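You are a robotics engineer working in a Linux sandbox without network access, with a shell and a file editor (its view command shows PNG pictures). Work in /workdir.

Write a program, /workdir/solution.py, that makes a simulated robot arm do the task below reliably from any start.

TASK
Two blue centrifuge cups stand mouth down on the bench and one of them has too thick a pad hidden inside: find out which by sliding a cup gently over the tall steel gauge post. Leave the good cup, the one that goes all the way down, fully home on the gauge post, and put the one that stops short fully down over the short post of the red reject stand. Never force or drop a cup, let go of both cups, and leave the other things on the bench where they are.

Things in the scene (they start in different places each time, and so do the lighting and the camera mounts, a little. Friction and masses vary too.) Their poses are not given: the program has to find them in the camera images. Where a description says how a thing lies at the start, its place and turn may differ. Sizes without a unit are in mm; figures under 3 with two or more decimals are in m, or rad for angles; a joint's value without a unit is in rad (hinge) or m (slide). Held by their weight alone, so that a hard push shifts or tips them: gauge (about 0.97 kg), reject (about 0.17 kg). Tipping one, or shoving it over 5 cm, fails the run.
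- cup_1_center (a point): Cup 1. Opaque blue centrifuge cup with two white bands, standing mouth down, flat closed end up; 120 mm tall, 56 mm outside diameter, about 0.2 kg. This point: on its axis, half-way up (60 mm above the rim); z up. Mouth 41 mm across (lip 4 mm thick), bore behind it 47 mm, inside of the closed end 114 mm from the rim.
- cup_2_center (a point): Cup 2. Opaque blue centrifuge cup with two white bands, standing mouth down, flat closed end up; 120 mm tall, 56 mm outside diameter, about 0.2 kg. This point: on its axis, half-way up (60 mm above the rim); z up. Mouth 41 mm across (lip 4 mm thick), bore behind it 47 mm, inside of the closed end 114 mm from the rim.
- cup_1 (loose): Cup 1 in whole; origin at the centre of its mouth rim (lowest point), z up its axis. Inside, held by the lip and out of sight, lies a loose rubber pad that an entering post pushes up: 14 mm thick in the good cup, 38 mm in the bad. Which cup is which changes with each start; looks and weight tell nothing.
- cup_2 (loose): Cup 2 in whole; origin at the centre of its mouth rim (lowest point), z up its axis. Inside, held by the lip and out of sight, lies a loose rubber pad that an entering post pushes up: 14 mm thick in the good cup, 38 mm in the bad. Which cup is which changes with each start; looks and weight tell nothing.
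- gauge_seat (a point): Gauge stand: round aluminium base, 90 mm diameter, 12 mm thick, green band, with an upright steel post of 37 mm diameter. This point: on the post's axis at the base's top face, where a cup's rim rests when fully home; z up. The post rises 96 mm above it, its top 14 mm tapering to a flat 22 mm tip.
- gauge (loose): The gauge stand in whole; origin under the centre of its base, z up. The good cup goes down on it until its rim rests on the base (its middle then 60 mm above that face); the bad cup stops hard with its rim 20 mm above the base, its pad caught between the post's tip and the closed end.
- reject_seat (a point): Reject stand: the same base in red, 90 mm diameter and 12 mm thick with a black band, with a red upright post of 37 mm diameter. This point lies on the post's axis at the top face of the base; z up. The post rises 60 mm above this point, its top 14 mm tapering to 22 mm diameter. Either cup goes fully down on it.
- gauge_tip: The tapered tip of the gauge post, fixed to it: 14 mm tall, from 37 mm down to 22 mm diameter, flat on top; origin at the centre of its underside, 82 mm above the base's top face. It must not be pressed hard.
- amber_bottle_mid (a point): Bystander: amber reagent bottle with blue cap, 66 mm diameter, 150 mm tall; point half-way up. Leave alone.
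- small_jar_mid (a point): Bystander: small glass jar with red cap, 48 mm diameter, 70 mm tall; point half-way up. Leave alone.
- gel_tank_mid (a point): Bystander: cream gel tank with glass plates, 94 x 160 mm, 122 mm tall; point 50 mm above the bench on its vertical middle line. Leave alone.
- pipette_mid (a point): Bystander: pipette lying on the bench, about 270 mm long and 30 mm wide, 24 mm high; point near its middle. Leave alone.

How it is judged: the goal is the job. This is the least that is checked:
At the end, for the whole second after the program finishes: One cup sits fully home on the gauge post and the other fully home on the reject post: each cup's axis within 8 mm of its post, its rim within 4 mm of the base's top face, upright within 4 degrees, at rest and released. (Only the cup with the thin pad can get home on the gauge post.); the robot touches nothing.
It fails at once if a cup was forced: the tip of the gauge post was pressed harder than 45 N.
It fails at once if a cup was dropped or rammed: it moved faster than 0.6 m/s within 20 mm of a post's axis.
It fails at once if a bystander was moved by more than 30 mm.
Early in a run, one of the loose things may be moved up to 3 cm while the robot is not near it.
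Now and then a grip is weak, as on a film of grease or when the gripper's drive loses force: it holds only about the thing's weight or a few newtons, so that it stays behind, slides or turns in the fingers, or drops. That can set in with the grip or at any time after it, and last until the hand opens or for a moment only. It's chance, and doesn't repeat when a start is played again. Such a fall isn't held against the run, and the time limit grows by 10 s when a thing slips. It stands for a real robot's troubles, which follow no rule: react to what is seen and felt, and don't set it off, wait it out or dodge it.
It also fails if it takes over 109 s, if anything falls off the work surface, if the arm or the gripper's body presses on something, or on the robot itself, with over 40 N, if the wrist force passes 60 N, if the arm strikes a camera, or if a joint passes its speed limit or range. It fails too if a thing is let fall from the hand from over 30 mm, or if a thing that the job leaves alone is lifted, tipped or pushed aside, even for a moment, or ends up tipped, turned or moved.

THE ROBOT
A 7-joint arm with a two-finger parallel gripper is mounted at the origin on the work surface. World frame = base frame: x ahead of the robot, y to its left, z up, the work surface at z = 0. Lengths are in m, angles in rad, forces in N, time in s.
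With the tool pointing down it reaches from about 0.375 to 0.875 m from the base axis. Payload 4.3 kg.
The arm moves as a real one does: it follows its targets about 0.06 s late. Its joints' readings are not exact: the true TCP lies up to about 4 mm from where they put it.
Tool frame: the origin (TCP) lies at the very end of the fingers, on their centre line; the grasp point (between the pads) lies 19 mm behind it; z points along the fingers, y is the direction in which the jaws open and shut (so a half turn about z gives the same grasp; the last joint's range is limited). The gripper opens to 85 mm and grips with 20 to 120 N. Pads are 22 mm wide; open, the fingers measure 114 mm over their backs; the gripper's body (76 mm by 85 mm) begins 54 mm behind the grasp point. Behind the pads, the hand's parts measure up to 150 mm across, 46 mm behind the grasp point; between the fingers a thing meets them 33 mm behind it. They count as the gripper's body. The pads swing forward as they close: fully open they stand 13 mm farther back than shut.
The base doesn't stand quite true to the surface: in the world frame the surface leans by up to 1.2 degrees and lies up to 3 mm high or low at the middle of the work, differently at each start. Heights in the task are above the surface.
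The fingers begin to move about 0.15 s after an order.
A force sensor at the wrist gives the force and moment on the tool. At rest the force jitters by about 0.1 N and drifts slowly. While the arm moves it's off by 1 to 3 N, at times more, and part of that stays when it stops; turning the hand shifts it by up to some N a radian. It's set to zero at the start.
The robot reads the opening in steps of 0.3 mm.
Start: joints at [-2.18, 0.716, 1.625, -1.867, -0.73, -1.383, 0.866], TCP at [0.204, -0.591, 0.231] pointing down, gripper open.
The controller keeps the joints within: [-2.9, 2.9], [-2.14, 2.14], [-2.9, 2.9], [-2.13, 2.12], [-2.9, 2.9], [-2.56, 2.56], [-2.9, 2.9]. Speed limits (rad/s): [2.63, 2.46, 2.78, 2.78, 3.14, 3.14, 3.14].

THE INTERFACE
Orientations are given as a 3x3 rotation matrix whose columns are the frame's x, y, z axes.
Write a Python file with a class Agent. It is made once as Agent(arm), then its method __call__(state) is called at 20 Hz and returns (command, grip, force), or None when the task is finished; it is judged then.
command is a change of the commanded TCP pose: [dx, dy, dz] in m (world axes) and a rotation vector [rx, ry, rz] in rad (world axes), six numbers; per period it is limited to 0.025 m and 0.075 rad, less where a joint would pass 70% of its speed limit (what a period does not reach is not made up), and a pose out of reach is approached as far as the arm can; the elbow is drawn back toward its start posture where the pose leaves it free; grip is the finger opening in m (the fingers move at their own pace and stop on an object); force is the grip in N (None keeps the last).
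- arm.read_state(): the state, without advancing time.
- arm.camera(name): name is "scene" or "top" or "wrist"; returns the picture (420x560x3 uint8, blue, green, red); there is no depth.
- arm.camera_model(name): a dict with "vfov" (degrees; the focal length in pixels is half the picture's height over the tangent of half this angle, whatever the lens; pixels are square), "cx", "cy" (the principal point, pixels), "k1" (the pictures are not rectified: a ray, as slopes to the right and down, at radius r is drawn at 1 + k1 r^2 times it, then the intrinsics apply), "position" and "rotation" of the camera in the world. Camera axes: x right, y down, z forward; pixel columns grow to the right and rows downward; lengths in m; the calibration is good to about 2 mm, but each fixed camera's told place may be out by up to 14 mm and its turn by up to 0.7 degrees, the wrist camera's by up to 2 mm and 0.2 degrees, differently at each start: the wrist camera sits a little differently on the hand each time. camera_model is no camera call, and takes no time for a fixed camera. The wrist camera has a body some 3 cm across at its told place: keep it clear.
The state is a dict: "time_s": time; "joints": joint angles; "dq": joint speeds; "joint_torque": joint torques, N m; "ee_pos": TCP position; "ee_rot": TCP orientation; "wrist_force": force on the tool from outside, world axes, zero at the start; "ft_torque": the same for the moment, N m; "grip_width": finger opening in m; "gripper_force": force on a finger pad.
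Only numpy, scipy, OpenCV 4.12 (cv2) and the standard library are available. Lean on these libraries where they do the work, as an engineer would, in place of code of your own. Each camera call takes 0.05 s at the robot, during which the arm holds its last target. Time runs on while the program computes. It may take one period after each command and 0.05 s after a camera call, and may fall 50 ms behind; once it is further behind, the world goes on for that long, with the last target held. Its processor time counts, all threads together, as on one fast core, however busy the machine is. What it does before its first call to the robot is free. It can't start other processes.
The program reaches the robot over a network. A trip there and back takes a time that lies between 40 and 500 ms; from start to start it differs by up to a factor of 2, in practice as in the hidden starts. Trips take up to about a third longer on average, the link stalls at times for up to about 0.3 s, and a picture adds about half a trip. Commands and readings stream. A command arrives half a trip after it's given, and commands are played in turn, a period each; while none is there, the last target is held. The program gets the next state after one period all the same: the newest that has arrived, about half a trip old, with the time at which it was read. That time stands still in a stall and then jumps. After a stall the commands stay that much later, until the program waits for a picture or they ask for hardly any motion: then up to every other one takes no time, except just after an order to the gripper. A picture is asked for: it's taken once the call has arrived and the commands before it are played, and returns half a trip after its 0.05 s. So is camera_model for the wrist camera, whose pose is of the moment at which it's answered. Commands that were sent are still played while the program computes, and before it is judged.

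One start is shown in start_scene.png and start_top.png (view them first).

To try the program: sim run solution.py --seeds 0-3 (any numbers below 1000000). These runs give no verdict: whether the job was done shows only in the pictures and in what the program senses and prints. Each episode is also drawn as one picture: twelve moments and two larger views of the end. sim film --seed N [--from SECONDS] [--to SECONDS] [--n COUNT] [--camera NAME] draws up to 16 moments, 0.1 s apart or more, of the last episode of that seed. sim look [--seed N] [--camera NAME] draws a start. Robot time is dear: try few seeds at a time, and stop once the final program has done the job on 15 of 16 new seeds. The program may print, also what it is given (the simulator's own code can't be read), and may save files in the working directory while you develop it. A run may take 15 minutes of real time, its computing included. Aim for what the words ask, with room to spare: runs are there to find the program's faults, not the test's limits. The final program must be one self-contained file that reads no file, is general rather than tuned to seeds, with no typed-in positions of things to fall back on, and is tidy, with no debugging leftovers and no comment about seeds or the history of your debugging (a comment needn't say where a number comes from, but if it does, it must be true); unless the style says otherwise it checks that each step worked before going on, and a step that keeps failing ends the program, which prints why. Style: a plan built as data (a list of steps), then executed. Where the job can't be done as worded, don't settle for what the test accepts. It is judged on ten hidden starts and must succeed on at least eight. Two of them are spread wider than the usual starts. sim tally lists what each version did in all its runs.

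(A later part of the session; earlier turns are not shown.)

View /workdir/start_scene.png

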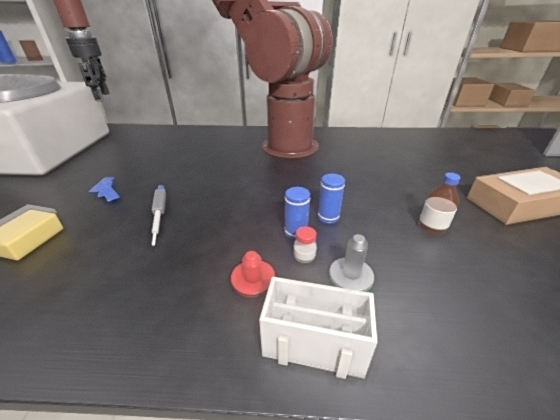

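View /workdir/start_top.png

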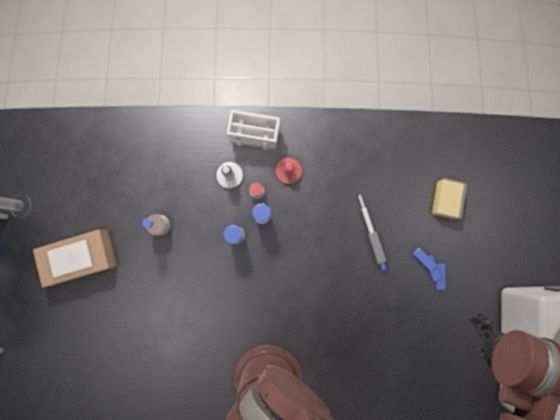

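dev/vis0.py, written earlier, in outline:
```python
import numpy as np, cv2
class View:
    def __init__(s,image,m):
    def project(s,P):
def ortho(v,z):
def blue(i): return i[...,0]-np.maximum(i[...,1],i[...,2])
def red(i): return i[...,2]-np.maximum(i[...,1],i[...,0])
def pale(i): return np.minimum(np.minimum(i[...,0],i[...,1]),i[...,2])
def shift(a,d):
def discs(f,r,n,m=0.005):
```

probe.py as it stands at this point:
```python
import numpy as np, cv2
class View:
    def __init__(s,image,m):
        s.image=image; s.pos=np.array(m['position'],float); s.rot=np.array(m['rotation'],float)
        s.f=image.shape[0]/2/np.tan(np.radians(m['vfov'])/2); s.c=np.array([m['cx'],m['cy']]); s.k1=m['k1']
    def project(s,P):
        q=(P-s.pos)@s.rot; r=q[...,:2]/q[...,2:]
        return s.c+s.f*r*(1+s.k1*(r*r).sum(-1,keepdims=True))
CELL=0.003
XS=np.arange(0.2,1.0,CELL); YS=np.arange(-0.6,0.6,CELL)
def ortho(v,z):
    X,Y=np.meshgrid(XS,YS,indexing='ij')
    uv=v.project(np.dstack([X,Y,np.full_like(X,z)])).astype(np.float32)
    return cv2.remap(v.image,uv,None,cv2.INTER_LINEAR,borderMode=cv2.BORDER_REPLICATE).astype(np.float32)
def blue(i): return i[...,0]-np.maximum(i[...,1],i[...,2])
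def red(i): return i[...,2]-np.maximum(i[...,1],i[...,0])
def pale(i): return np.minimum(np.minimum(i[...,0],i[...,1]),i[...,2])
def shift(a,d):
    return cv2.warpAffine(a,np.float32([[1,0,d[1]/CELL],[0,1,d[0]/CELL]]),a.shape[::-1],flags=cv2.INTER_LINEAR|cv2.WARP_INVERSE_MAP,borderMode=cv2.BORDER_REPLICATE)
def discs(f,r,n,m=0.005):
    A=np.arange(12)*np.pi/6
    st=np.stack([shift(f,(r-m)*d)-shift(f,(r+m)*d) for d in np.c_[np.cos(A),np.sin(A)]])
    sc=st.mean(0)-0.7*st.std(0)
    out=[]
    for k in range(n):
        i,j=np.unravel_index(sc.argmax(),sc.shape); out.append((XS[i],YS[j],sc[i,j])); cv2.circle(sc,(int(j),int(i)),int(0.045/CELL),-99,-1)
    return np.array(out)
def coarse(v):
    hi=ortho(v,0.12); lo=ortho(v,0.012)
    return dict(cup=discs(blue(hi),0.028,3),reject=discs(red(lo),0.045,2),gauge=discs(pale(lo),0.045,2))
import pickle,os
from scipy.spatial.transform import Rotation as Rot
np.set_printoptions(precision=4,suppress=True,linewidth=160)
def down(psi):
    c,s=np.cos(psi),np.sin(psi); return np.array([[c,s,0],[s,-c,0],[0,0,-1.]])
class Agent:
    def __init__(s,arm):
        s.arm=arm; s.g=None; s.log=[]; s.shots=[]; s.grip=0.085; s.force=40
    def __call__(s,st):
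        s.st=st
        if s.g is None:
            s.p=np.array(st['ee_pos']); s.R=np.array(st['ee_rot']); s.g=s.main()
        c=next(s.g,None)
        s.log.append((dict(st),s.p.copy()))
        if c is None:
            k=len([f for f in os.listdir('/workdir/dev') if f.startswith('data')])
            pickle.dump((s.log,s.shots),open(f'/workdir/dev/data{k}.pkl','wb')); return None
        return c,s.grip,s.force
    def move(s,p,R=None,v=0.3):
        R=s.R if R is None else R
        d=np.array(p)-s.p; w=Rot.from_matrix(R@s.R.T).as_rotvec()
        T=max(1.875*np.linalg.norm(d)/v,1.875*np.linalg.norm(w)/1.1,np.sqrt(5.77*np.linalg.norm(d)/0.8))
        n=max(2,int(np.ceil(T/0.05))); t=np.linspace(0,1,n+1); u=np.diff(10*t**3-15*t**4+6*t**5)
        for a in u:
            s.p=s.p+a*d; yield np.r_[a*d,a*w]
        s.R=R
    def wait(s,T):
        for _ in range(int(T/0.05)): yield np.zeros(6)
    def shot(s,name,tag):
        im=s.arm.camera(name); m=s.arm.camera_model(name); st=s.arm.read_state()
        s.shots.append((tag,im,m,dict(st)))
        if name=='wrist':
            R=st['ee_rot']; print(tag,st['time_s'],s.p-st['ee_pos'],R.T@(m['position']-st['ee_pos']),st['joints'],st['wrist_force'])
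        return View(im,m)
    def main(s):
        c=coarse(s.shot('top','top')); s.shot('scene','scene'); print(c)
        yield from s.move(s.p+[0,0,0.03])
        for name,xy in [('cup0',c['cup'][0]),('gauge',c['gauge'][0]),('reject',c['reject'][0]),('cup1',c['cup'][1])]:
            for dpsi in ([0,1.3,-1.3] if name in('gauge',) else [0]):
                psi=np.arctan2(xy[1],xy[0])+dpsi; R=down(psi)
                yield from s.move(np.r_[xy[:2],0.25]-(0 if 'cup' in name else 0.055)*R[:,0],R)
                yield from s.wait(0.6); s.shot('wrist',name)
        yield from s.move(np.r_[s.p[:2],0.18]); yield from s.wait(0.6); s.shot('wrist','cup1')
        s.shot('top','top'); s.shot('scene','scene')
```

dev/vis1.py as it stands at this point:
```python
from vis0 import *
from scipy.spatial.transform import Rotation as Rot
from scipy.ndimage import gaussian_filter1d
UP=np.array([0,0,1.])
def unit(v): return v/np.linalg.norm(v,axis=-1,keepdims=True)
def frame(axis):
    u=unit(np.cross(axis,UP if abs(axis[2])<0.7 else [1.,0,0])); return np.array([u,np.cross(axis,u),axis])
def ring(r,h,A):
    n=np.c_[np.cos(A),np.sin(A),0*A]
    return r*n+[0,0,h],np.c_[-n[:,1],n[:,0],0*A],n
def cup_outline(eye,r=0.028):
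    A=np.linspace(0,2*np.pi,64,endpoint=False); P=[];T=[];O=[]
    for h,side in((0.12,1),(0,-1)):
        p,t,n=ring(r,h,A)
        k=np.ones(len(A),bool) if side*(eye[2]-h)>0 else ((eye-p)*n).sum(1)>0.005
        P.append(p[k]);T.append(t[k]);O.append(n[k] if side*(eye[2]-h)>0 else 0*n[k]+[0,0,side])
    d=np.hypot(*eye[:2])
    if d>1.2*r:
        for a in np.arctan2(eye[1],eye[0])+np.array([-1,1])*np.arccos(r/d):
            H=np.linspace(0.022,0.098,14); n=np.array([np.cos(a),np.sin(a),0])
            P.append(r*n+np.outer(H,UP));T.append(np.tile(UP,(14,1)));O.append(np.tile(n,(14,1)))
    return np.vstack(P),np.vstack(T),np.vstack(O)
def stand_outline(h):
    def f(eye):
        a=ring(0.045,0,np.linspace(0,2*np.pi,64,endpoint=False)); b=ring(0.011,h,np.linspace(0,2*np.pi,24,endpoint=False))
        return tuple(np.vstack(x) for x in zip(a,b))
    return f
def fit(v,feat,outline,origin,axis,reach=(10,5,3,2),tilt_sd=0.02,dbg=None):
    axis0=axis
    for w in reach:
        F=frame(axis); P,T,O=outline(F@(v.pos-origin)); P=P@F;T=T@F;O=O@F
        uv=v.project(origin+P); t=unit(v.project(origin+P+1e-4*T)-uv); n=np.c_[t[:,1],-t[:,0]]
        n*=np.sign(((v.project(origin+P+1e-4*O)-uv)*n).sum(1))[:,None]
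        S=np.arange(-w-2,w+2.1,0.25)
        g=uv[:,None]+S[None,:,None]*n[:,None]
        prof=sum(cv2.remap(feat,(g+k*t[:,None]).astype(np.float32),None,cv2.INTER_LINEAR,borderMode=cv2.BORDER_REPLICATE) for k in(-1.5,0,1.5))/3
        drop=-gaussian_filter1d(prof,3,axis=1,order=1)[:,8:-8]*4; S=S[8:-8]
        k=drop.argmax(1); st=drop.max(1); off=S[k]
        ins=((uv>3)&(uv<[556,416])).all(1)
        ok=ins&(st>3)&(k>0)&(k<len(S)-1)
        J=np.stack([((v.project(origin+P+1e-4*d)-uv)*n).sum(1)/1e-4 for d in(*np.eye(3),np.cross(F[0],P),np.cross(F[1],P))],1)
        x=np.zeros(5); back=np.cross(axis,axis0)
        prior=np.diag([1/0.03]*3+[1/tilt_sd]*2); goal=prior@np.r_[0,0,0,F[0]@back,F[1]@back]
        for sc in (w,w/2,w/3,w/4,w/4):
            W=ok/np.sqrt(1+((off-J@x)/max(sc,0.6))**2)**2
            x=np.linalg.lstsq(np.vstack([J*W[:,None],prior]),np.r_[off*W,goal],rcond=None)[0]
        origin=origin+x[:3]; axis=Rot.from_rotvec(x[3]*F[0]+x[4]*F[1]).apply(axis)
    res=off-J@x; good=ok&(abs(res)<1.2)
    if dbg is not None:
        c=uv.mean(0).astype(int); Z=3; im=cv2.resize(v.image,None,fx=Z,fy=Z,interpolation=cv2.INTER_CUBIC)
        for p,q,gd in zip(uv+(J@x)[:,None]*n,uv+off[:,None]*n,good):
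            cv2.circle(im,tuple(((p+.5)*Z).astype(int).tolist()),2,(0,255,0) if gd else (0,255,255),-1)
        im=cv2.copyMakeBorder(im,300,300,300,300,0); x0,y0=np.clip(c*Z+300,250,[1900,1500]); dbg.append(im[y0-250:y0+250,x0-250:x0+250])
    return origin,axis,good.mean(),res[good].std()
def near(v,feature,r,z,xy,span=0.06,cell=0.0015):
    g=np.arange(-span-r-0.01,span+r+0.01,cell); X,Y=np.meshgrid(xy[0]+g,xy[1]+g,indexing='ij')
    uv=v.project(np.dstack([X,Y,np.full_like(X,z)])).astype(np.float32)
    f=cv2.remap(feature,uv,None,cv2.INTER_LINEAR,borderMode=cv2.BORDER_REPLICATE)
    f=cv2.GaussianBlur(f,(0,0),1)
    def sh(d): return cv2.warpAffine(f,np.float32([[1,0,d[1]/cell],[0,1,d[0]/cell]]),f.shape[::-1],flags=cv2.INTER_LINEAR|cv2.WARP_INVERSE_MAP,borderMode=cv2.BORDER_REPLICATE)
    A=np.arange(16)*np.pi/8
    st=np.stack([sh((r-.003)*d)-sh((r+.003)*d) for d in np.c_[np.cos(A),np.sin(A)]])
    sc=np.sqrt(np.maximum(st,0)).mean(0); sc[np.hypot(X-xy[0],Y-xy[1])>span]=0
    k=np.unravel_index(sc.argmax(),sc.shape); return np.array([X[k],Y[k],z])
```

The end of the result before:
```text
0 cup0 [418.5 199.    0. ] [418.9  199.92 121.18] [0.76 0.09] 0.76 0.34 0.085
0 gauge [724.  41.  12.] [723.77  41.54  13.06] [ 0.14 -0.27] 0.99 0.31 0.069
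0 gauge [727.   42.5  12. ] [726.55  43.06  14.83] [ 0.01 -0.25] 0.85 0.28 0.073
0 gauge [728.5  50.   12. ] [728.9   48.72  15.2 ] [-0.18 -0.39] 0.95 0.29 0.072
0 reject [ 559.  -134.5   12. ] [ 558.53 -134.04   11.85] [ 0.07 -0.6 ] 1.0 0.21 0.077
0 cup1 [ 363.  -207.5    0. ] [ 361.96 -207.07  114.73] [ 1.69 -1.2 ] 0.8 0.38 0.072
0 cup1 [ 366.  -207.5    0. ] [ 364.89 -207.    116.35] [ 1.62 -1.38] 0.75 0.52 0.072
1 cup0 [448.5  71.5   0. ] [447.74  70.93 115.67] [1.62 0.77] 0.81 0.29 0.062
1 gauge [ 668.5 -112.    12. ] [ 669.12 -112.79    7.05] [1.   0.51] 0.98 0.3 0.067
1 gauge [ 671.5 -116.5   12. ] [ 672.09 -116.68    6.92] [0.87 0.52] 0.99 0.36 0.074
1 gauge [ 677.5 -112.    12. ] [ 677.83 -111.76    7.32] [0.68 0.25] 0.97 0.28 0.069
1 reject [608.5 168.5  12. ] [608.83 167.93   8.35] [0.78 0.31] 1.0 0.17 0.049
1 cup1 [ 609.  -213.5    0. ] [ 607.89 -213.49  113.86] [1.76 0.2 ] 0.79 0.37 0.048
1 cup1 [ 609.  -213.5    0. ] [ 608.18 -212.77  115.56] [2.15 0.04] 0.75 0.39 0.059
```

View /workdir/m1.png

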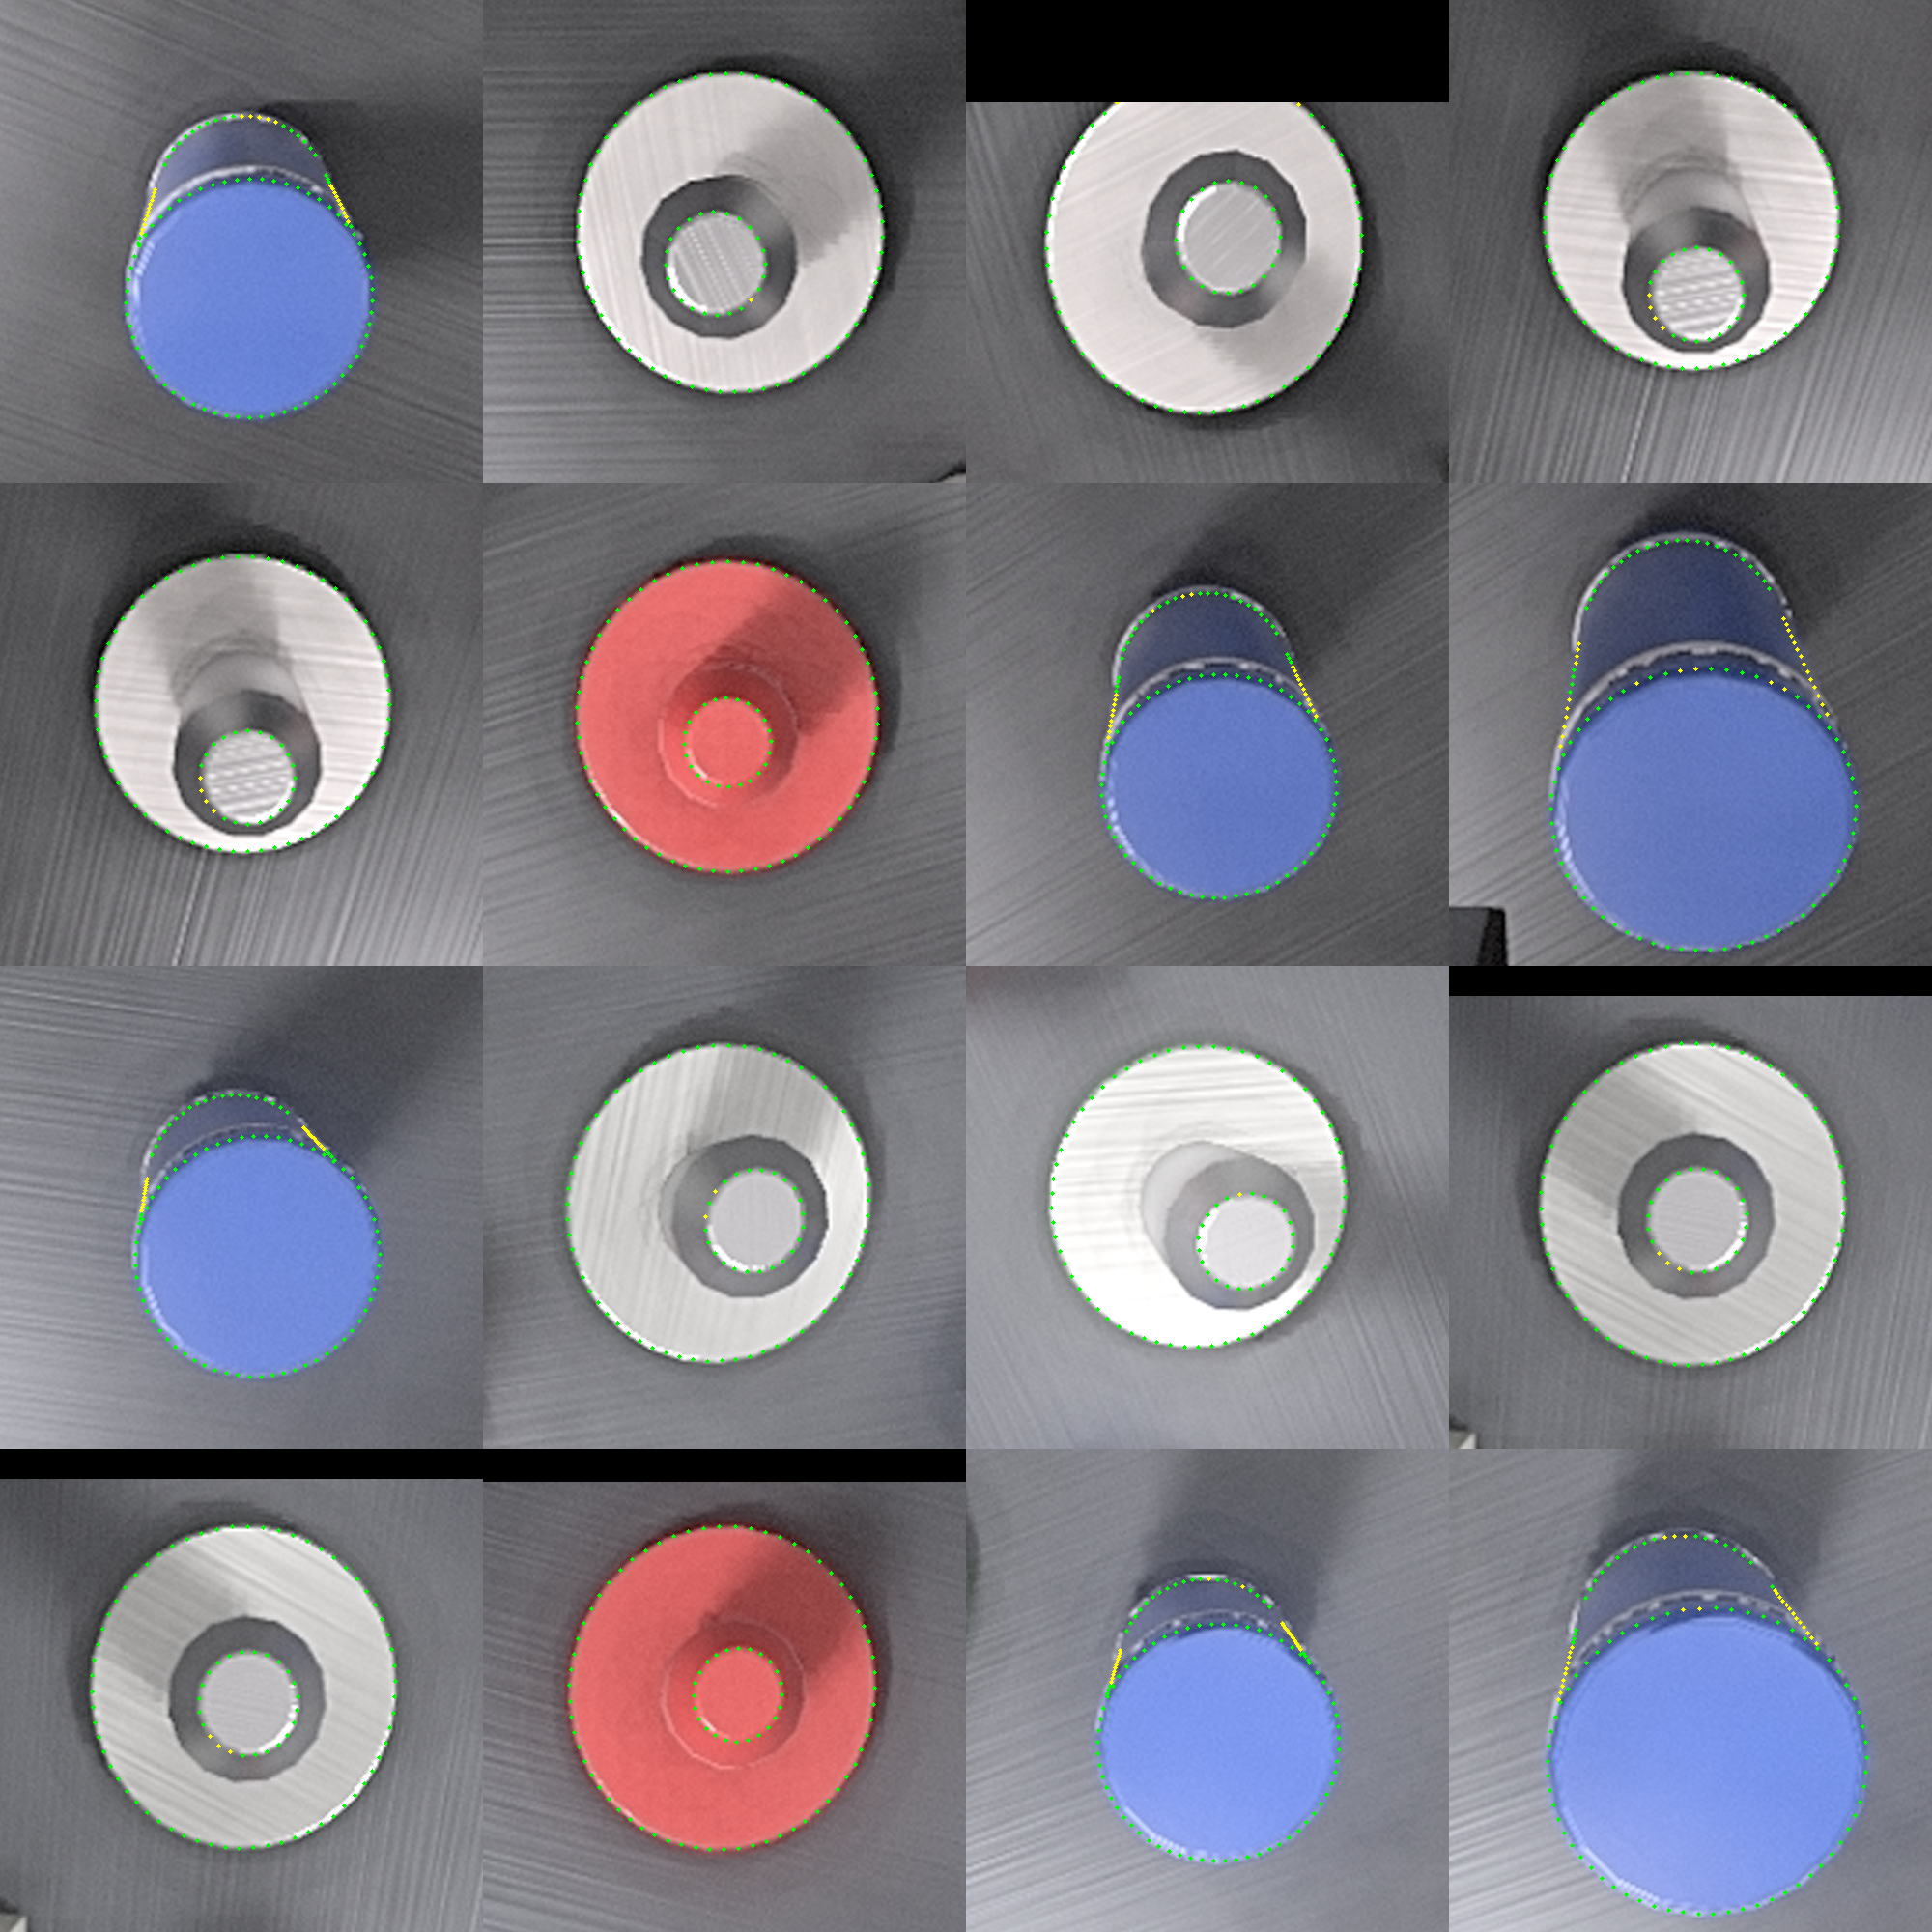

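```bash
cd /workdir; python3 - <<'E'
src=open('probe.py').read()
head=src[:src.index('    def main(s):')]
v1=open('dev/vis1.py').read().replace('from vis0 import *\n','')
head=head.replace('import pickle,os',v1+'\nimport pickle,os')
main='''    def main(s):
        c=coarse(s.shot('top','top')); s.force=20
        xy=max(c['cup'][:2],key=lambda q:np.hypot(*q[:2]))[:2]
        yield from s.move(np.r_[0.5,-0.35,0.23],down(-0.6),v=0.45)
        R=down(np.arctan2(xy[1],xy[0]))
        yield from s.move(np.r_[xy,0.20],R); yield from s.wait(0.5)
        v=s.shot('wrist','cup'); f=blue(v.image.astype(np.float32)); o=near(v,f,.028,.12,xy)-.12*UP; o,a,*q=fit(v,f,cup_outline,o,UP); top=o+.12*a; print(top,q)
        yield from s.move(np.r_[top[:2],0.16],v=0.15); s.grip=0.08
        yield from s.move(top-[0,0,0.036],v=0.1); yield from s.wait(0.4); s.shot('wrist','open')
        s.grip=0.0; yield from s.wait(1.0); s.shot('wrist','shut')
        f0=s.st['wrist_force'].copy()
        for k in range(120):
            print(k,s.st['time_s'],round(s.p[2]*1000,2),s.st['ee_pos']*1000,s.st['wrist_force'],s.st['grip_width'],s.st['gripper_force'])
            if s.st['wrist_force'][2]-f0[2]>22: break
            s.p[2]-=0.0002; yield np.r_[0,0,-0.0002,0,0,0]
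        for k in range(25):
            print(k,s.st['time_s'],round(s.p[2]*1000,2),s.st['ee_pos']*1000,s.st['wrist_force'],s.st['grip_width'],s.st['gripper_force'])
            yield np.zeros(6)
        s.shot('wrist','pressed')
        yield from s.move(np.r_[s.p[:2],0.24],v=0.15); yield from s.wait(0.5); s.shot('wrist','up')
        g=c['gauge'][0][:2]; R=down(np.arctan2(g[1],g[0]))
        yield from s.move(np.r_[g,0.24]-0.065*R[:,0],R,v=0.2); yield from s.wait(0.5); s.shot('wrist','gauge'); s.shot('scene','scene')
'''
open('probe.py','w').write(head+main)
E
sim run probe.py --seeds 3;  python3 -c "
import cv2,numpy as np,pickle
log,sh=pickle.load(open(f'dev/data2.pkl','rb'))
im=[s[1] for s in sh[2:]]
cv2.imwrite(f'm1.png',np.vstack([np.hstack(im[i:i+3]) for i in (0,3)]))"
```

View /workdir/m1.png

```text
seed 3: ran (22.93 s, 0.06 s of it while the program computed)
  peaks (forces smoothed over 0.04 s; joint_speed as a share of its limit): {'wrist_N': 11.86, 'joint_speed': 0.95}
  printed:
    cup 4.1417 [-0.0201  0.0313  0.0027] [ 0.0788 -0.026  -0.1419] [-0.9991  0.2437  0.7822 -2.1233 -0.2129 -0.8928  0.3688] [-0.0245 -0.1774 -0.1629]
    [ 0.3926 -0.1747  0.1144] [np.float64(0.8389830508474576), np.float64(0.4714367293923583)]
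    open 7.0417 [-0.0195  0.0302  0.003 ] [ 0.0787 -0.026  -0.1419] [-0.5785  0.5047  0.2872 -2.1242 -0.2471 -0.5836  0.3455] [-0.0404 -0.216  -0.1869]
    shut 8.4333 [-0.0203  0.0305  0.0027] [ 0.0788 -0.0259 -0.1419] [-0.5776  0.5047  0.2864 -2.1228 -0.2471 -0.5837  0.3455] [ 0.2407 -0.5424 -0.4759]
    0 8.0417 78.37 [ 412.8397 -205.2091   75.7046] [ 0.1959 -0.4319 -0.397 ] 0.0 0.3684801090275869
    1 8.4833 78.17 [ 412.8337 -205.2097   75.6765] [ 0.269  -0.5115 -0.5473] 0.0 0.3684484021869139
    2 8.5333 77.97 [ 412.8033 -205.1876   75.6547] [ 0.3006 -0.571  -0.4573] 0.0 0.36857867546132184
    3 8.5833 77.77 [ 412.8003 -205.173    75.6691] [ 0.1285 -0.5358 -0.4732] 0.0 0.36843135985691333
    4 8.6333 77.57 [ 412.8115 -205.1798   75.6525] [ 0.1684 -0.3357 -0.9351] 0.0 0.368411052513693
    5 8.6833 77.37 [ 412.8609 -205.1651   75.6196] [-0.0138 -0.2596 -0.1765] 0.0 0.35034201075177407
    6 8.7333 77.17 [ 413.0238 -205.2268   75.4751] [-0.2347 -0.1719 -0.3662] 0.0 0.034117154903015035
    7 8.7833 76.97 [ 413.038  -205.2327   75.2164] [-0.2388  0.0731 -0.1903] 0.0 0.0039394004592940846
    8 8.8333 76.77 [ 412.9622 -205.271    74.9378] [-0.2748 -0.1905  0.0457] 0.0 0.07869815369531352
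    9 8.8833 76.57 [ 412.8142 -205.2203   74.6264] [ 0.117  -0.7296  0.2391] 0.0 0.4126923443254782
    10 8.9333 76.37 [ 412.7951 -205.1792   74.3649] [ 0.6094 -0.6322  0.7717] 0.0 0.5768087461183313
    11 8.9833 76.17 [ 412.7959 -205.1061   74.0673] [ 0.7675 -0.841   0.6063] 0.0 0.5372807357161946
    12 9.0333 75.97 [ 412.8433 -205.1126   73.9036] [ 0.571  -0.3988  0.4383] 0.0 0.5881498220878711
    13 9.0833 75.77 [ 412.8413 -205.167    73.7115] [0.5173 0.0171 0.2661] 0.0 0.4132360186849837
    14 9.1333 75.57 [ 412.7789 -205.2749   73.5265] [ 0.4608 -0.3522 -0.0878] 0.0 0.30983568327428657
    15 9.1833 75.37 [ 412.861  -205.2587   73.3447] [ 0.1878 -0.4954  0.0748] 0.0 0.3168910293288718
    16 9.2333 75.17 [ 412.8897 -205.2587   73.1863] [ 0.1648 -0.43    0.0665] 0.0 0.3136140212960873
    17 9.2833 74.97 [ 412.8235 -205.2487   72.9417] [ 0.1764 -0.503   0.2228] 0.0 0.3048312500130024
    18 9.3333 74.77 [ 412.8384 -205.2608   72.767 ] [ 0.0445 -0.4656  0.3603] 0.0 0.313911198795509
    19 9.3833 74.57 [ 412.8542 -205.2513   72.5778] [ 0.1045 -0.4534  0.0858] 0.0 0.33824697149682614
    20 9.4333 74.37 [ 412.782  -205.2381   72.3312] [ 0.0085 -0.2946  0.3771] 0.0 0.36644404660407304
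    21 9.4833 74.17 [ 412.7994 -205.2438   72.132 ] [-0.0066 -0.6277  0.6658] 0.0 0.39393934021642707
    22 9.5333 73.97 [ 412.8445 -205.235    71.9487] [ 0.1239 -0.4804  0.8567] 0.0 0.4218070028172649
    23 9.5833 73.77 [ 412.8246 -205.173    71.7429] [ 0.4586 -0.5925  0.5739] 0.0 0.4494695555653963
    24 9.6333 73.57 [ 412.8594 -205.1702   71.5333] [ 0.2106 -0.5511  0.7009] 0.0 0.47562835596181685
    25 9.6833 73.37 [ 412.8493 -205.177    71.3394] [ 0.338  -0.5731  0.6109] 0.0 0.5025990238573286
    26 9.7333 73.17 [ 412.8503 -205.2569   71.1634] [ 0.5101 -0.783   0.886 ] 0.0 0.5296436328535492
    27 9.7833 72.97 [ 412.8524 -205.2037   70.9495] [ 0.4631 -0.7005  0.9022] 0.0 0.5584373985766433
    28 9.8333 72.77 [ 412.8893 -205.1843   70.7491] [ 0.4915 -0.9078  0.9073] 0.0 0.5889389346975804
    29 9.8833 72.57 [ 412.7875 -205.1807   70.5222] [ 0.622  -0.9909  1.2748] 0.0 0.6139818656811258
    30 9.9333 72.37 [ 412.7815 -205.1602   70.3106] [ 0.2675 -1.048   1.1333] 0.0 0.5382346506212343
    31 9.9833 72.17 [ 412.7981 -205.1391   70.1248] [ 0.5508 -1.0543  1.0585] 0.0 0.5964158819278964
    32 10.0333 71.97 [ 412.8256 -205.1448   69.9327] [ 0.5242 -0.5078  0.8671] 0.0 0.6194749720089021
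    33 10.0833 71.77 [ 412.8511 -205.1493   69.7438] [ 0.3037 -0.6306  0.584 ] 0.0 0.5253580785574741
    34 10.1333 71.57 [ 412.8231 -205.0834   69.4953] [ 0.2895 -0.7985  1.2737] 0.0 0.5875374671450118
    35 10.1833 71.37 [ 412.8574 -205.1082   69.3386] [ 0.5887 -0.7005  1.0847] 0.0 0.6121260939289641
    36 10.2333 71.17 [ 412.8446 -205.1653   69.1477] [ 0.4135 -0.8283  0.6331] 0.0 0.4438564131360598
    37 10.2833 70.97 [ 412.8469 -205.2247   68.9475] [ 0.2043 -0.4856  0.6255] 0.0 0.3077338410412267
    38 10.3333 70.77 [ 412.8237 -205.2485   68.729 ] [ 0.4158 -0.281   0.1779] 0.0 0.2835718065594506
    39 10.3833 70.57 [ 412.8365 -205.1993   68.523 ] [ 0.0354 -0.4399  0.2982] 0.0 0.3088821049107082
    40 10.4333 70.37 [ 412.8135 -205.1833   68.302 ] [-0.0931 -0.1604  0.1003] 0.0 0.3120218330178659
    41 10.4833 70.17 [ 412.8666 -205.2473   68.1291] [-0.1675 -0.4323  0.2091] 0.0 0.3172215599278161
    42 10.5333 69.97 [ 412.8336 -205.2272   67.9273] [ 0.1977 -0.244   0.4825] 0.0 0.33214708185596464
    43 10.5833 69.77 [ 412.8297 -205.2199   67.7237] [ 0.4933 -0.2466  0.3971] 0.0 0.3477749493049487
    44 10.6333 69.57 [ 412.8415 -205.1861   67.5185] [-0.038  -0.0934  0.3422] 0.0 0.36044715524894855
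    45 10.6833 69.37 [ 412.8085 -205.2239   67.353 ] [ 0.2506 -0.3524  0.143 ] 0.0 0.37381890450603805
    46 10.7333 69.17 [ 412.8407 -205.1853   67.1334] [ 0.5414 -0.4845  0.1369] 0.0 0.3908458229182088
    47 10.7833 68.97 [ 412.8537 -205.1936   66.9435] [ 0.3052 -0.4307  0.34  ] 0.0 0.41114220055874284
    48 10.8333 68.77 [ 412.8612 -205.2104   66.7506] [ 0.2824 -0.2718  0.5291] 0.0 0.43406539177340164
    49 10.8833 68.57 [ 412.8459 -205.1793   66.5312] [ 0.4718 -0.6089  0.5865] 0.0 0.45950577374810564
    50 10.9333 68.37 [ 412.8776 -205.1721   66.3495] [ 0.5756 -0.5291  0.7244] 0.0 0.48703936202400655
    51 10.9833 68.17 [ 412.838  -205.1403   66.1118] [ 0.6531 -0.5404  0.8098] 0.0 0.5162560905387181
    52 11.0333 67.97 [ 412.8737 -205.143    65.933 ] [ 0.4942 -0.562   0.7828] 0.0 0.5468485466735729
    53 11.0833 67.77 [ 412.8618 -205.165    65.7247] [ 0.9244 -0.4557  0.5706] 0.0 0.5785819379389068
    54 11.1333 67.57 [ 412.9028 -205.1328   65.5563] [ 0.7996 -0.4702  0.7028] 0.0 0.5004653169407902
    55 11.1833 67.37 [ 412.8728 -205.1755   65.3484] [0.8061 0.0007 0.6175] 0.0 0.4631741394655364
    56 11.2333 67.17 [ 412.8543 -205.2339   65.1447] [ 0.2856 -0.4962  0.4602] 0.0 0.3416076518810751
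    57 11.2833 66.97 [ 412.8571 -205.2873   64.9471] [ 0.3147 -0.2731 -0.0248] 0.0 0.3210528620002151
    58 11.3333 66.77 [ 412.8171 -205.2277   64.7375] [ 0.4086 -0.2169  0.1346] 0.0 0.3600135795204551
    59 11.3833 66.57 [ 412.8459 -205.2494   64.5522] [ 0.2165 -0.1112  0.3457] 0.0 0.3649306764964422
    60 11.4333 66.37 [ 412.8259 -205.2827   64.3431] [ 0.3469 -0.2143  0.1914] 0.0 0.3685170922653924
    61 11.4833 66.17 [ 412.8395 -205.2264   64.1404] [-0.0642 -0.3713  0.1542] 0.0 0.3864438667187642
    62 11.5333 65.97 [ 412.8268 -205.2347   63.9457] [ 0.0903 -0.1556  0.2707] 0.0 0.40524437310523354
    63 11.5833 65.77 [ 412.8514 -205.2116   63.7224] [ 0.0351 -0.1699  0.3604] 0.0 0.41971137181462836
    64 11.6333 65.57 [ 412.9337 -205.2434   63.5823] [ 0.2346 -0.2877  0.553 ] 0.0 0.43433659128986724
    65 11.6833 65.37 [ 412.8365 -205.2355   63.3686] [ 0.2981 -0.3064  0.1627] 0.0 0.45241015819058816
    66 11.7333 65.17 [ 412.8794 -205.2035   63.1533] [ 0.4267 -0.3091  0.2911] 0.0 0.4742646766435499
    67 11.7833 64.97 [ 412.9018 -205.1947   62.9527] [ 0.0807 -0.6031  0.4411] 0.0 0.4989003545713899
    68 11.8333 64.77 [ 412.8735 -205.1992   62.739 ] [ 0.348  -0.641   0.4189] 0.0 0.5260448044658261
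    69 11.8833 64.57 [ 412.8788 -205.1634   62.5466] [ 0.6777 -0.353   0.7823] 0.0 0.5551580795075495
    70 11.9333 64.37 [ 412.8702 -205.1827   62.3636] [ 1.0164 -0.5135  0.4692] 0.0 0.5860983994524815
    71 11.9833 64.17 [ 412.8922 -205.193    62.146 ] [ 0.9506 -0.2793  0.458 ] 0.0 0.5582995648160249
    72 12.0333 63.97 [ 412.897  -205.1496   61.939 ] [ 0.6442 -0.528   0.5408] 0.0 0.5539763679985299
    73 12.0833 63.77 [ 412.8132 -205.1391   61.695 ] [ 0.3865 -0.3253  0.4207] 0.0 0.4860843362610012
    74 12.1333 63.57 [ 412.8722 -205.1611   61.557 ] [ 0.7348 -0.1995  0.4213] 0.0 0.5085192402324878
    75 12.1833 63.37 [ 412.8888 -205.213    61.3436] [ 0.2422 -0.131   0.3674] 0.0 0.3650490500876913
    76 12.2333 63.17 [ 412.8827 -205.275    61.14  ] [ 0.1589 -0.3573  0.3489] 0.0 0.3193735854620172
    77 12.2833 62.97 [ 412.8806 -205.2614   60.9387] [ 0.4334 -0.2539  0.3164] 0.0 0.3610113292961614
    78 12.3333 62.77 [ 412.8342 -205.2778   60.7531] [ 0.5483 -0.2643  0.2073] 0.0 0.36830206534432364
    79 12.3833 62.57 [ 412.8865 -205.2278   60.5444] [ 0.3914 -0.1646  0.4355] 0.0 0.36275298029067926
    80 12.4333 62.37 [ 412.846  -205.2494   60.339 ] [ 0.3968 -0.1921  0.2019] 0.0 0.3755121029280417
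    81 12.4833 62.17 [ 412.8366 -205.2249   60.149 ] [ 0.3583 -0.124   0.2729] 0.0 0.39607831075045397
    82 12.5333 61.97 [ 412.8914 -205.2008   59.9462] [ 0.2135 -0.0215  0.3647] 0.0 0.41107121451204875
    83 12.5833 61.77 [ 412.8582 -205.1945   59.7574] [ 0.5125 -0.1136  0.1721] 0.0 0.42467448953175335
    84 12.6333 61.57 [ 412.905  -205.2057   59.5584] [ 0.4961 -0.1093  0.323 ] 0.0 0.4424201413166884
    85 12.6833 61.37 [ 412.8749 -205.179    59.3616] [ 0.5443 -0.3332  0.2139] 0.0 0.46449763378404896
    86 12.7333 61.17 [ 412.8838 -205.189    59.1431] [ 0.4377 -0.3711  0.4655] 0.0 0.4891849076557264
    87 12.7833 60.97 [ 412.9199 -205.1945   58.9643] [ 0.4405 -0.4386  0.4847] 0.0 0.5164833208436903
    88 12.8333 60.77 [ 412.8902 -205.1598   58.7536] [ 0.476  -0.535   0.7762] 0.0 0.5454264566105849
    89 12.8833 60.57 [ 412.8624 -205.184    58.5466] [ 0.6486 -0.26    0.5136] 0.0 0.5772888750718139
    90 12.9333 60.37 [ 412.8529 -205.1277   58.3234] [ 0.8414 -0.1807  0.6332] 0.0 0.610027256227188
    91 12.9833 60.17 [ 412.8899 -205.1383   58.1399] [ 0.6474 -0.365   0.5801] 0.0 0.5197997494675999
    92 13.0333 59.97 [ 412.9014 -205.1914   57.9391] [ 0.627  -0.087   0.3489] 0.0 0.47870279968265095
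    93 13.0833 59.77 [ 412.8878 -205.2552   57.7502] [0.2977 0.0955 0.1954] 0.0 0.3885963433276629
    94 13.1333 59.57 [ 412.9057 -205.2908   57.5682] [ 0.3385 -0.4023  0.2979] 0.0 0.32026494127421756
    95 13.1833 59.37 [ 412.8429 -205.2873   57.3486] [ 0.3854 -0.3734  0.3215] 0.0 0.35166960462447605
    96 13.2333 59.17 [ 412.8506 -205.2313   57.125 ] [ 0.3458 -0.5277  0.1763] 0.0 0.36376521089550806
    97 13.2833 58.97 [ 412.8505 -205.2629   56.9387] [ 0.3375 -0.7661  0.4205] 0.0 0.3796389021226787
    98 13.3333 58.77 [ 412.9156 -205.2229   56.7333] [ 0.1275 -0.4269  0.2767] 0.0 0.40238242716441164
    99 13.3833 58.57 [ 412.8283 -205.1814   56.5337] [ 0.7523 -0.4986  0.5498] 0.0 0.550742443119816
    100 13.4333 58.37 [ 412.5764 -205.1402   56.2801] [ 1.0236 -0.543   0.5562] 0.0 0.5744454127489007
    101 13.4833 58.17 [ 412.3497 -205.007    55.998 ] [ 0.7856 -0.5317  0.8226] 0.0 0.5308570607198959
    102 13.5333 57.97 [ 412.2601 -204.9644   55.7868] [ 0.5674 -0.3406  0.4045] 0.0 0.5092322687909245
    103 13.5833 57.77 [ 412.2103 -204.9266   55.554 ] [ 0.5037 -0.3145  0.2313] 0.0 0.5223911680722892
    104 13.6333 57.57 [ 412.2266 -204.9378   55.3585] [ 0.8686 -0.1053  0.4598] 0.0 0.5363928922918149
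    105 13.6833 57.37 [ 412.2091 -204.9389   55.1623] [ 0.941  -0.3873  0.8814] 0.0 0.5587280803200656
    106 13.725 57.17 [ 412.2914 -204.9578   55.0235] [ 0.7405 -0.2217  0.7403] 0.0 0.5849958914006947
    107 13.7833 56.97 [ 412.2297 -204.9061   54.7516] [ 0.4841 -0.6482  0.7739] 0.0 0.509470941329937
    108 13.8333 56.77 [ 412.1681 -204.8742   54.5433] [ 0.9386 -0.2584  0.9774] 0.0 0.5785328475064944
    109 13.8833 56.57 [ 412.2519 -204.9346   54.3905] [0.562  0.0451 0.4021] 0.0 0.4232869575989895
    110 13.9333 56.37 [ 412.2062 -205.0239   54.1476] [ 0.3219 -0.0093  0.4294] 0.0 0.35014750645132153
    111 13.9833 56.17 [ 412.2364 -205.0115   53.957 ] [0.1848 0.0176 0.483 ] 0.0 0.39635046536204754
    112 14.0333 55.97 [ 412.2536 -205.025    53.7847] [ 0.1885 -0.1024  0.6526] 0.0 0.4203816045082931
    113 14.0833 55.77 [ 412.2022 -204.9858   53.5636] [0.266  0.1305 0.4345] 0.0 0.41602794801292475
    114 14.1333 55.57 [ 412.303  -205.0055   53.3582] [0.3402 0.0439 0.5419] 0.0 0.4323971243138658
    115 14.1833 55.37 [ 412.257  -204.9992   53.1631] [0.154  0.0018 0.7357] 0.0 0.459558089296479
    116 14.2333 55.17 [ 412.2386 -204.9658   52.9632] [ 0.6883 -0.003   0.485 ] 0.0 0.4821325400007481
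    117 14.2833 54.97 [ 412.2446 -204.9852   52.7846] [ 0.7175 -0.1824  0.607 ] 0.0 0.5010988771027769
    118 14.3333 54.77 [ 412.2365 -204.9574   52.5751] [0.487  0.0926 0.9355] 0.0 0.5251206746983552
    119 14.3833 54.57 [ 412.1955 -204.9522   52.3441] [ 0.7879 -0.2561  0.7563] 0.0 0.5522450358907038
    0 14.4333 54.37 [ 412.2105 -204.9028   52.1634] [ 1.1    -0.2233  0.9491] 0.0 0.5834129976363656
    1 14.4833 54.37 [ 412.2471 -204.8992   51.9432] [ 0.8151 -0.4455  0.6668] 0.0 0.6182188977345504
    2 14.5333 54.37 [ 412.2229 -204.9397   51.7634] [ 0.4492 -0.3061  0.6694] 0.0 0.541372659933046
    3 14.5833 54.37 [ 412.1874 -204.894    51.5382] [ 0.547  -0.3433  0.7864] 0.0 0.5504662579906494
    4 14.6333 54.37 [ 412.2349 -204.9949   51.4057] [0.2273 0.0045 0.4374] 0.0 0.4270720013664686
    5 14.6833 54.37 [ 412.1467 -204.9969   51.2664] [0.2009 0.1756 0.3418] 0.0 0.42813462041522143
    6 14.7333 54.37 [ 412.1729 -204.9892   51.251 ] [0.2046 0.2429 0.5386] 0.0 0.4547207284485921
    7 14.7833 54.37 [ 412.1955 -204.9765   51.254 ] [ 0.1992 -0.0437  0.3947] 0.0 0.4509582657556166
    8 14.8333 54.37 [ 412.1484 -204.9625   51.2358] [-0.1303  0.19    0.4338] 0.0 0.45076116039126646
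    9 14.8833 54.37 [ 412.1738 -204.9792   51.2343] [-0.0725  0.2572  0.3379] 0.0 0.4505971715116175
    10 14.9333 54.37 [ 412.1975 -205.0001   51.2408] [0.2466 0.1209 0.5502] 0.0 0.45075269488734193
    11 14.9833 54.37 [ 412.1223 -205.0144   51.24  ] [0.2638 0.0689 0.5191] 0.0 0.45087128408340504
    12 15.0333 54.37 [ 412.1484 -205.0151   51.2489] [0.2469 0.2058 0.2392] 0.0 0.4506226767261978
    13 15.075 54.37 [ 412.1571 -205.0208   51.2405] [ 0.3104 -0.1125  0.4054] 0.0 0.4507504675711971
    14 15.1333 54.37 [ 412.2314 -205.0077   51.2742] [0.1557 0.2948 0.3621] 0.0 0.4508909741343814
    15 15.1833 54.37 [ 412.2209 -204.986    51.2607] [0.1495 0.1742 0.4459] 0.0 0.45074187404679833
    16 15.2333 54.37 [ 412.1668 -205.0173   51.2346] [ 0.1397 -0.0304  0.1052] 0.0 0.45078172159264795
    17 15.2833 54.37 [ 412.1776 -205.0006   51.2587] [ 0.3132 -0.0211  0.2946] 0.0 0.450825919106137
    18 15.3333 54.37 [ 412.1818 -204.9909   51.2625] [0.3464 0.1387 0.3159] 0.0 0.4508632010038127
    19 15.3833 54.37 [ 412.1916 -205.0135   51.2526] [0.2474 0.0533 0.5463] 0.0 0.4507788319097017
    20 15.4333 54.37 [ 412.1421 -205.0168   51.2482] [0.2952 0.1738 0.405 ] 0.0 0.4507420174559229
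    21 15.475 54.37 [ 412.1507 -204.9757   51.2445] [0.0402 0.1606 0.5497] 0.0 0.4508695227923454
    22 15.5333 54.37 [ 412.1264 -204.9869   51.253 ] [0.2073 0.052  0.3262] 0.0 0.45084552839398384
    23 15.5833 54.37 [ 412.2029 -205.033    51.2716] [0.1547 0.4431 0.5304] 0.0 0.45068535873724613
    24 15.6333 54.37 [ 412.1885 -204.9967   51.2586] [0.1867 0.1721 0.5561] 0.0 0.4507592825393658
    pressed 16.0833 [-0.0196  0.0303  0.0031] [ 0.0788 -0.026  -0.1419] [-0.5426  0.5595  0.2412 -2.1239 -0.253  -0.5246  0.346 ] [0.2447 0.2696 0.3966]
    up 19.325 [-0.0203  0.0302  0.0027] [ 0.0788 -0.0259 -0.1419] [-0.6544  0.2348  0.3665 -1.9678 -0.095  -0.9942  0.2163] [-0.1732 -0.2565 -0.1955]
    gauge 21.3167 [-0.0203  0.0303  0.0027] [ 0.0788 -0.026  -0.1419] [-0.6293  0.2697  0.6242 -1.9385 -0.1781 -1.0277  0.2817] [-0.0646 -0.0827 -0.4521]
seed 3 drawn, picture: /workdir/pics/film_4_3.png
1 run
```

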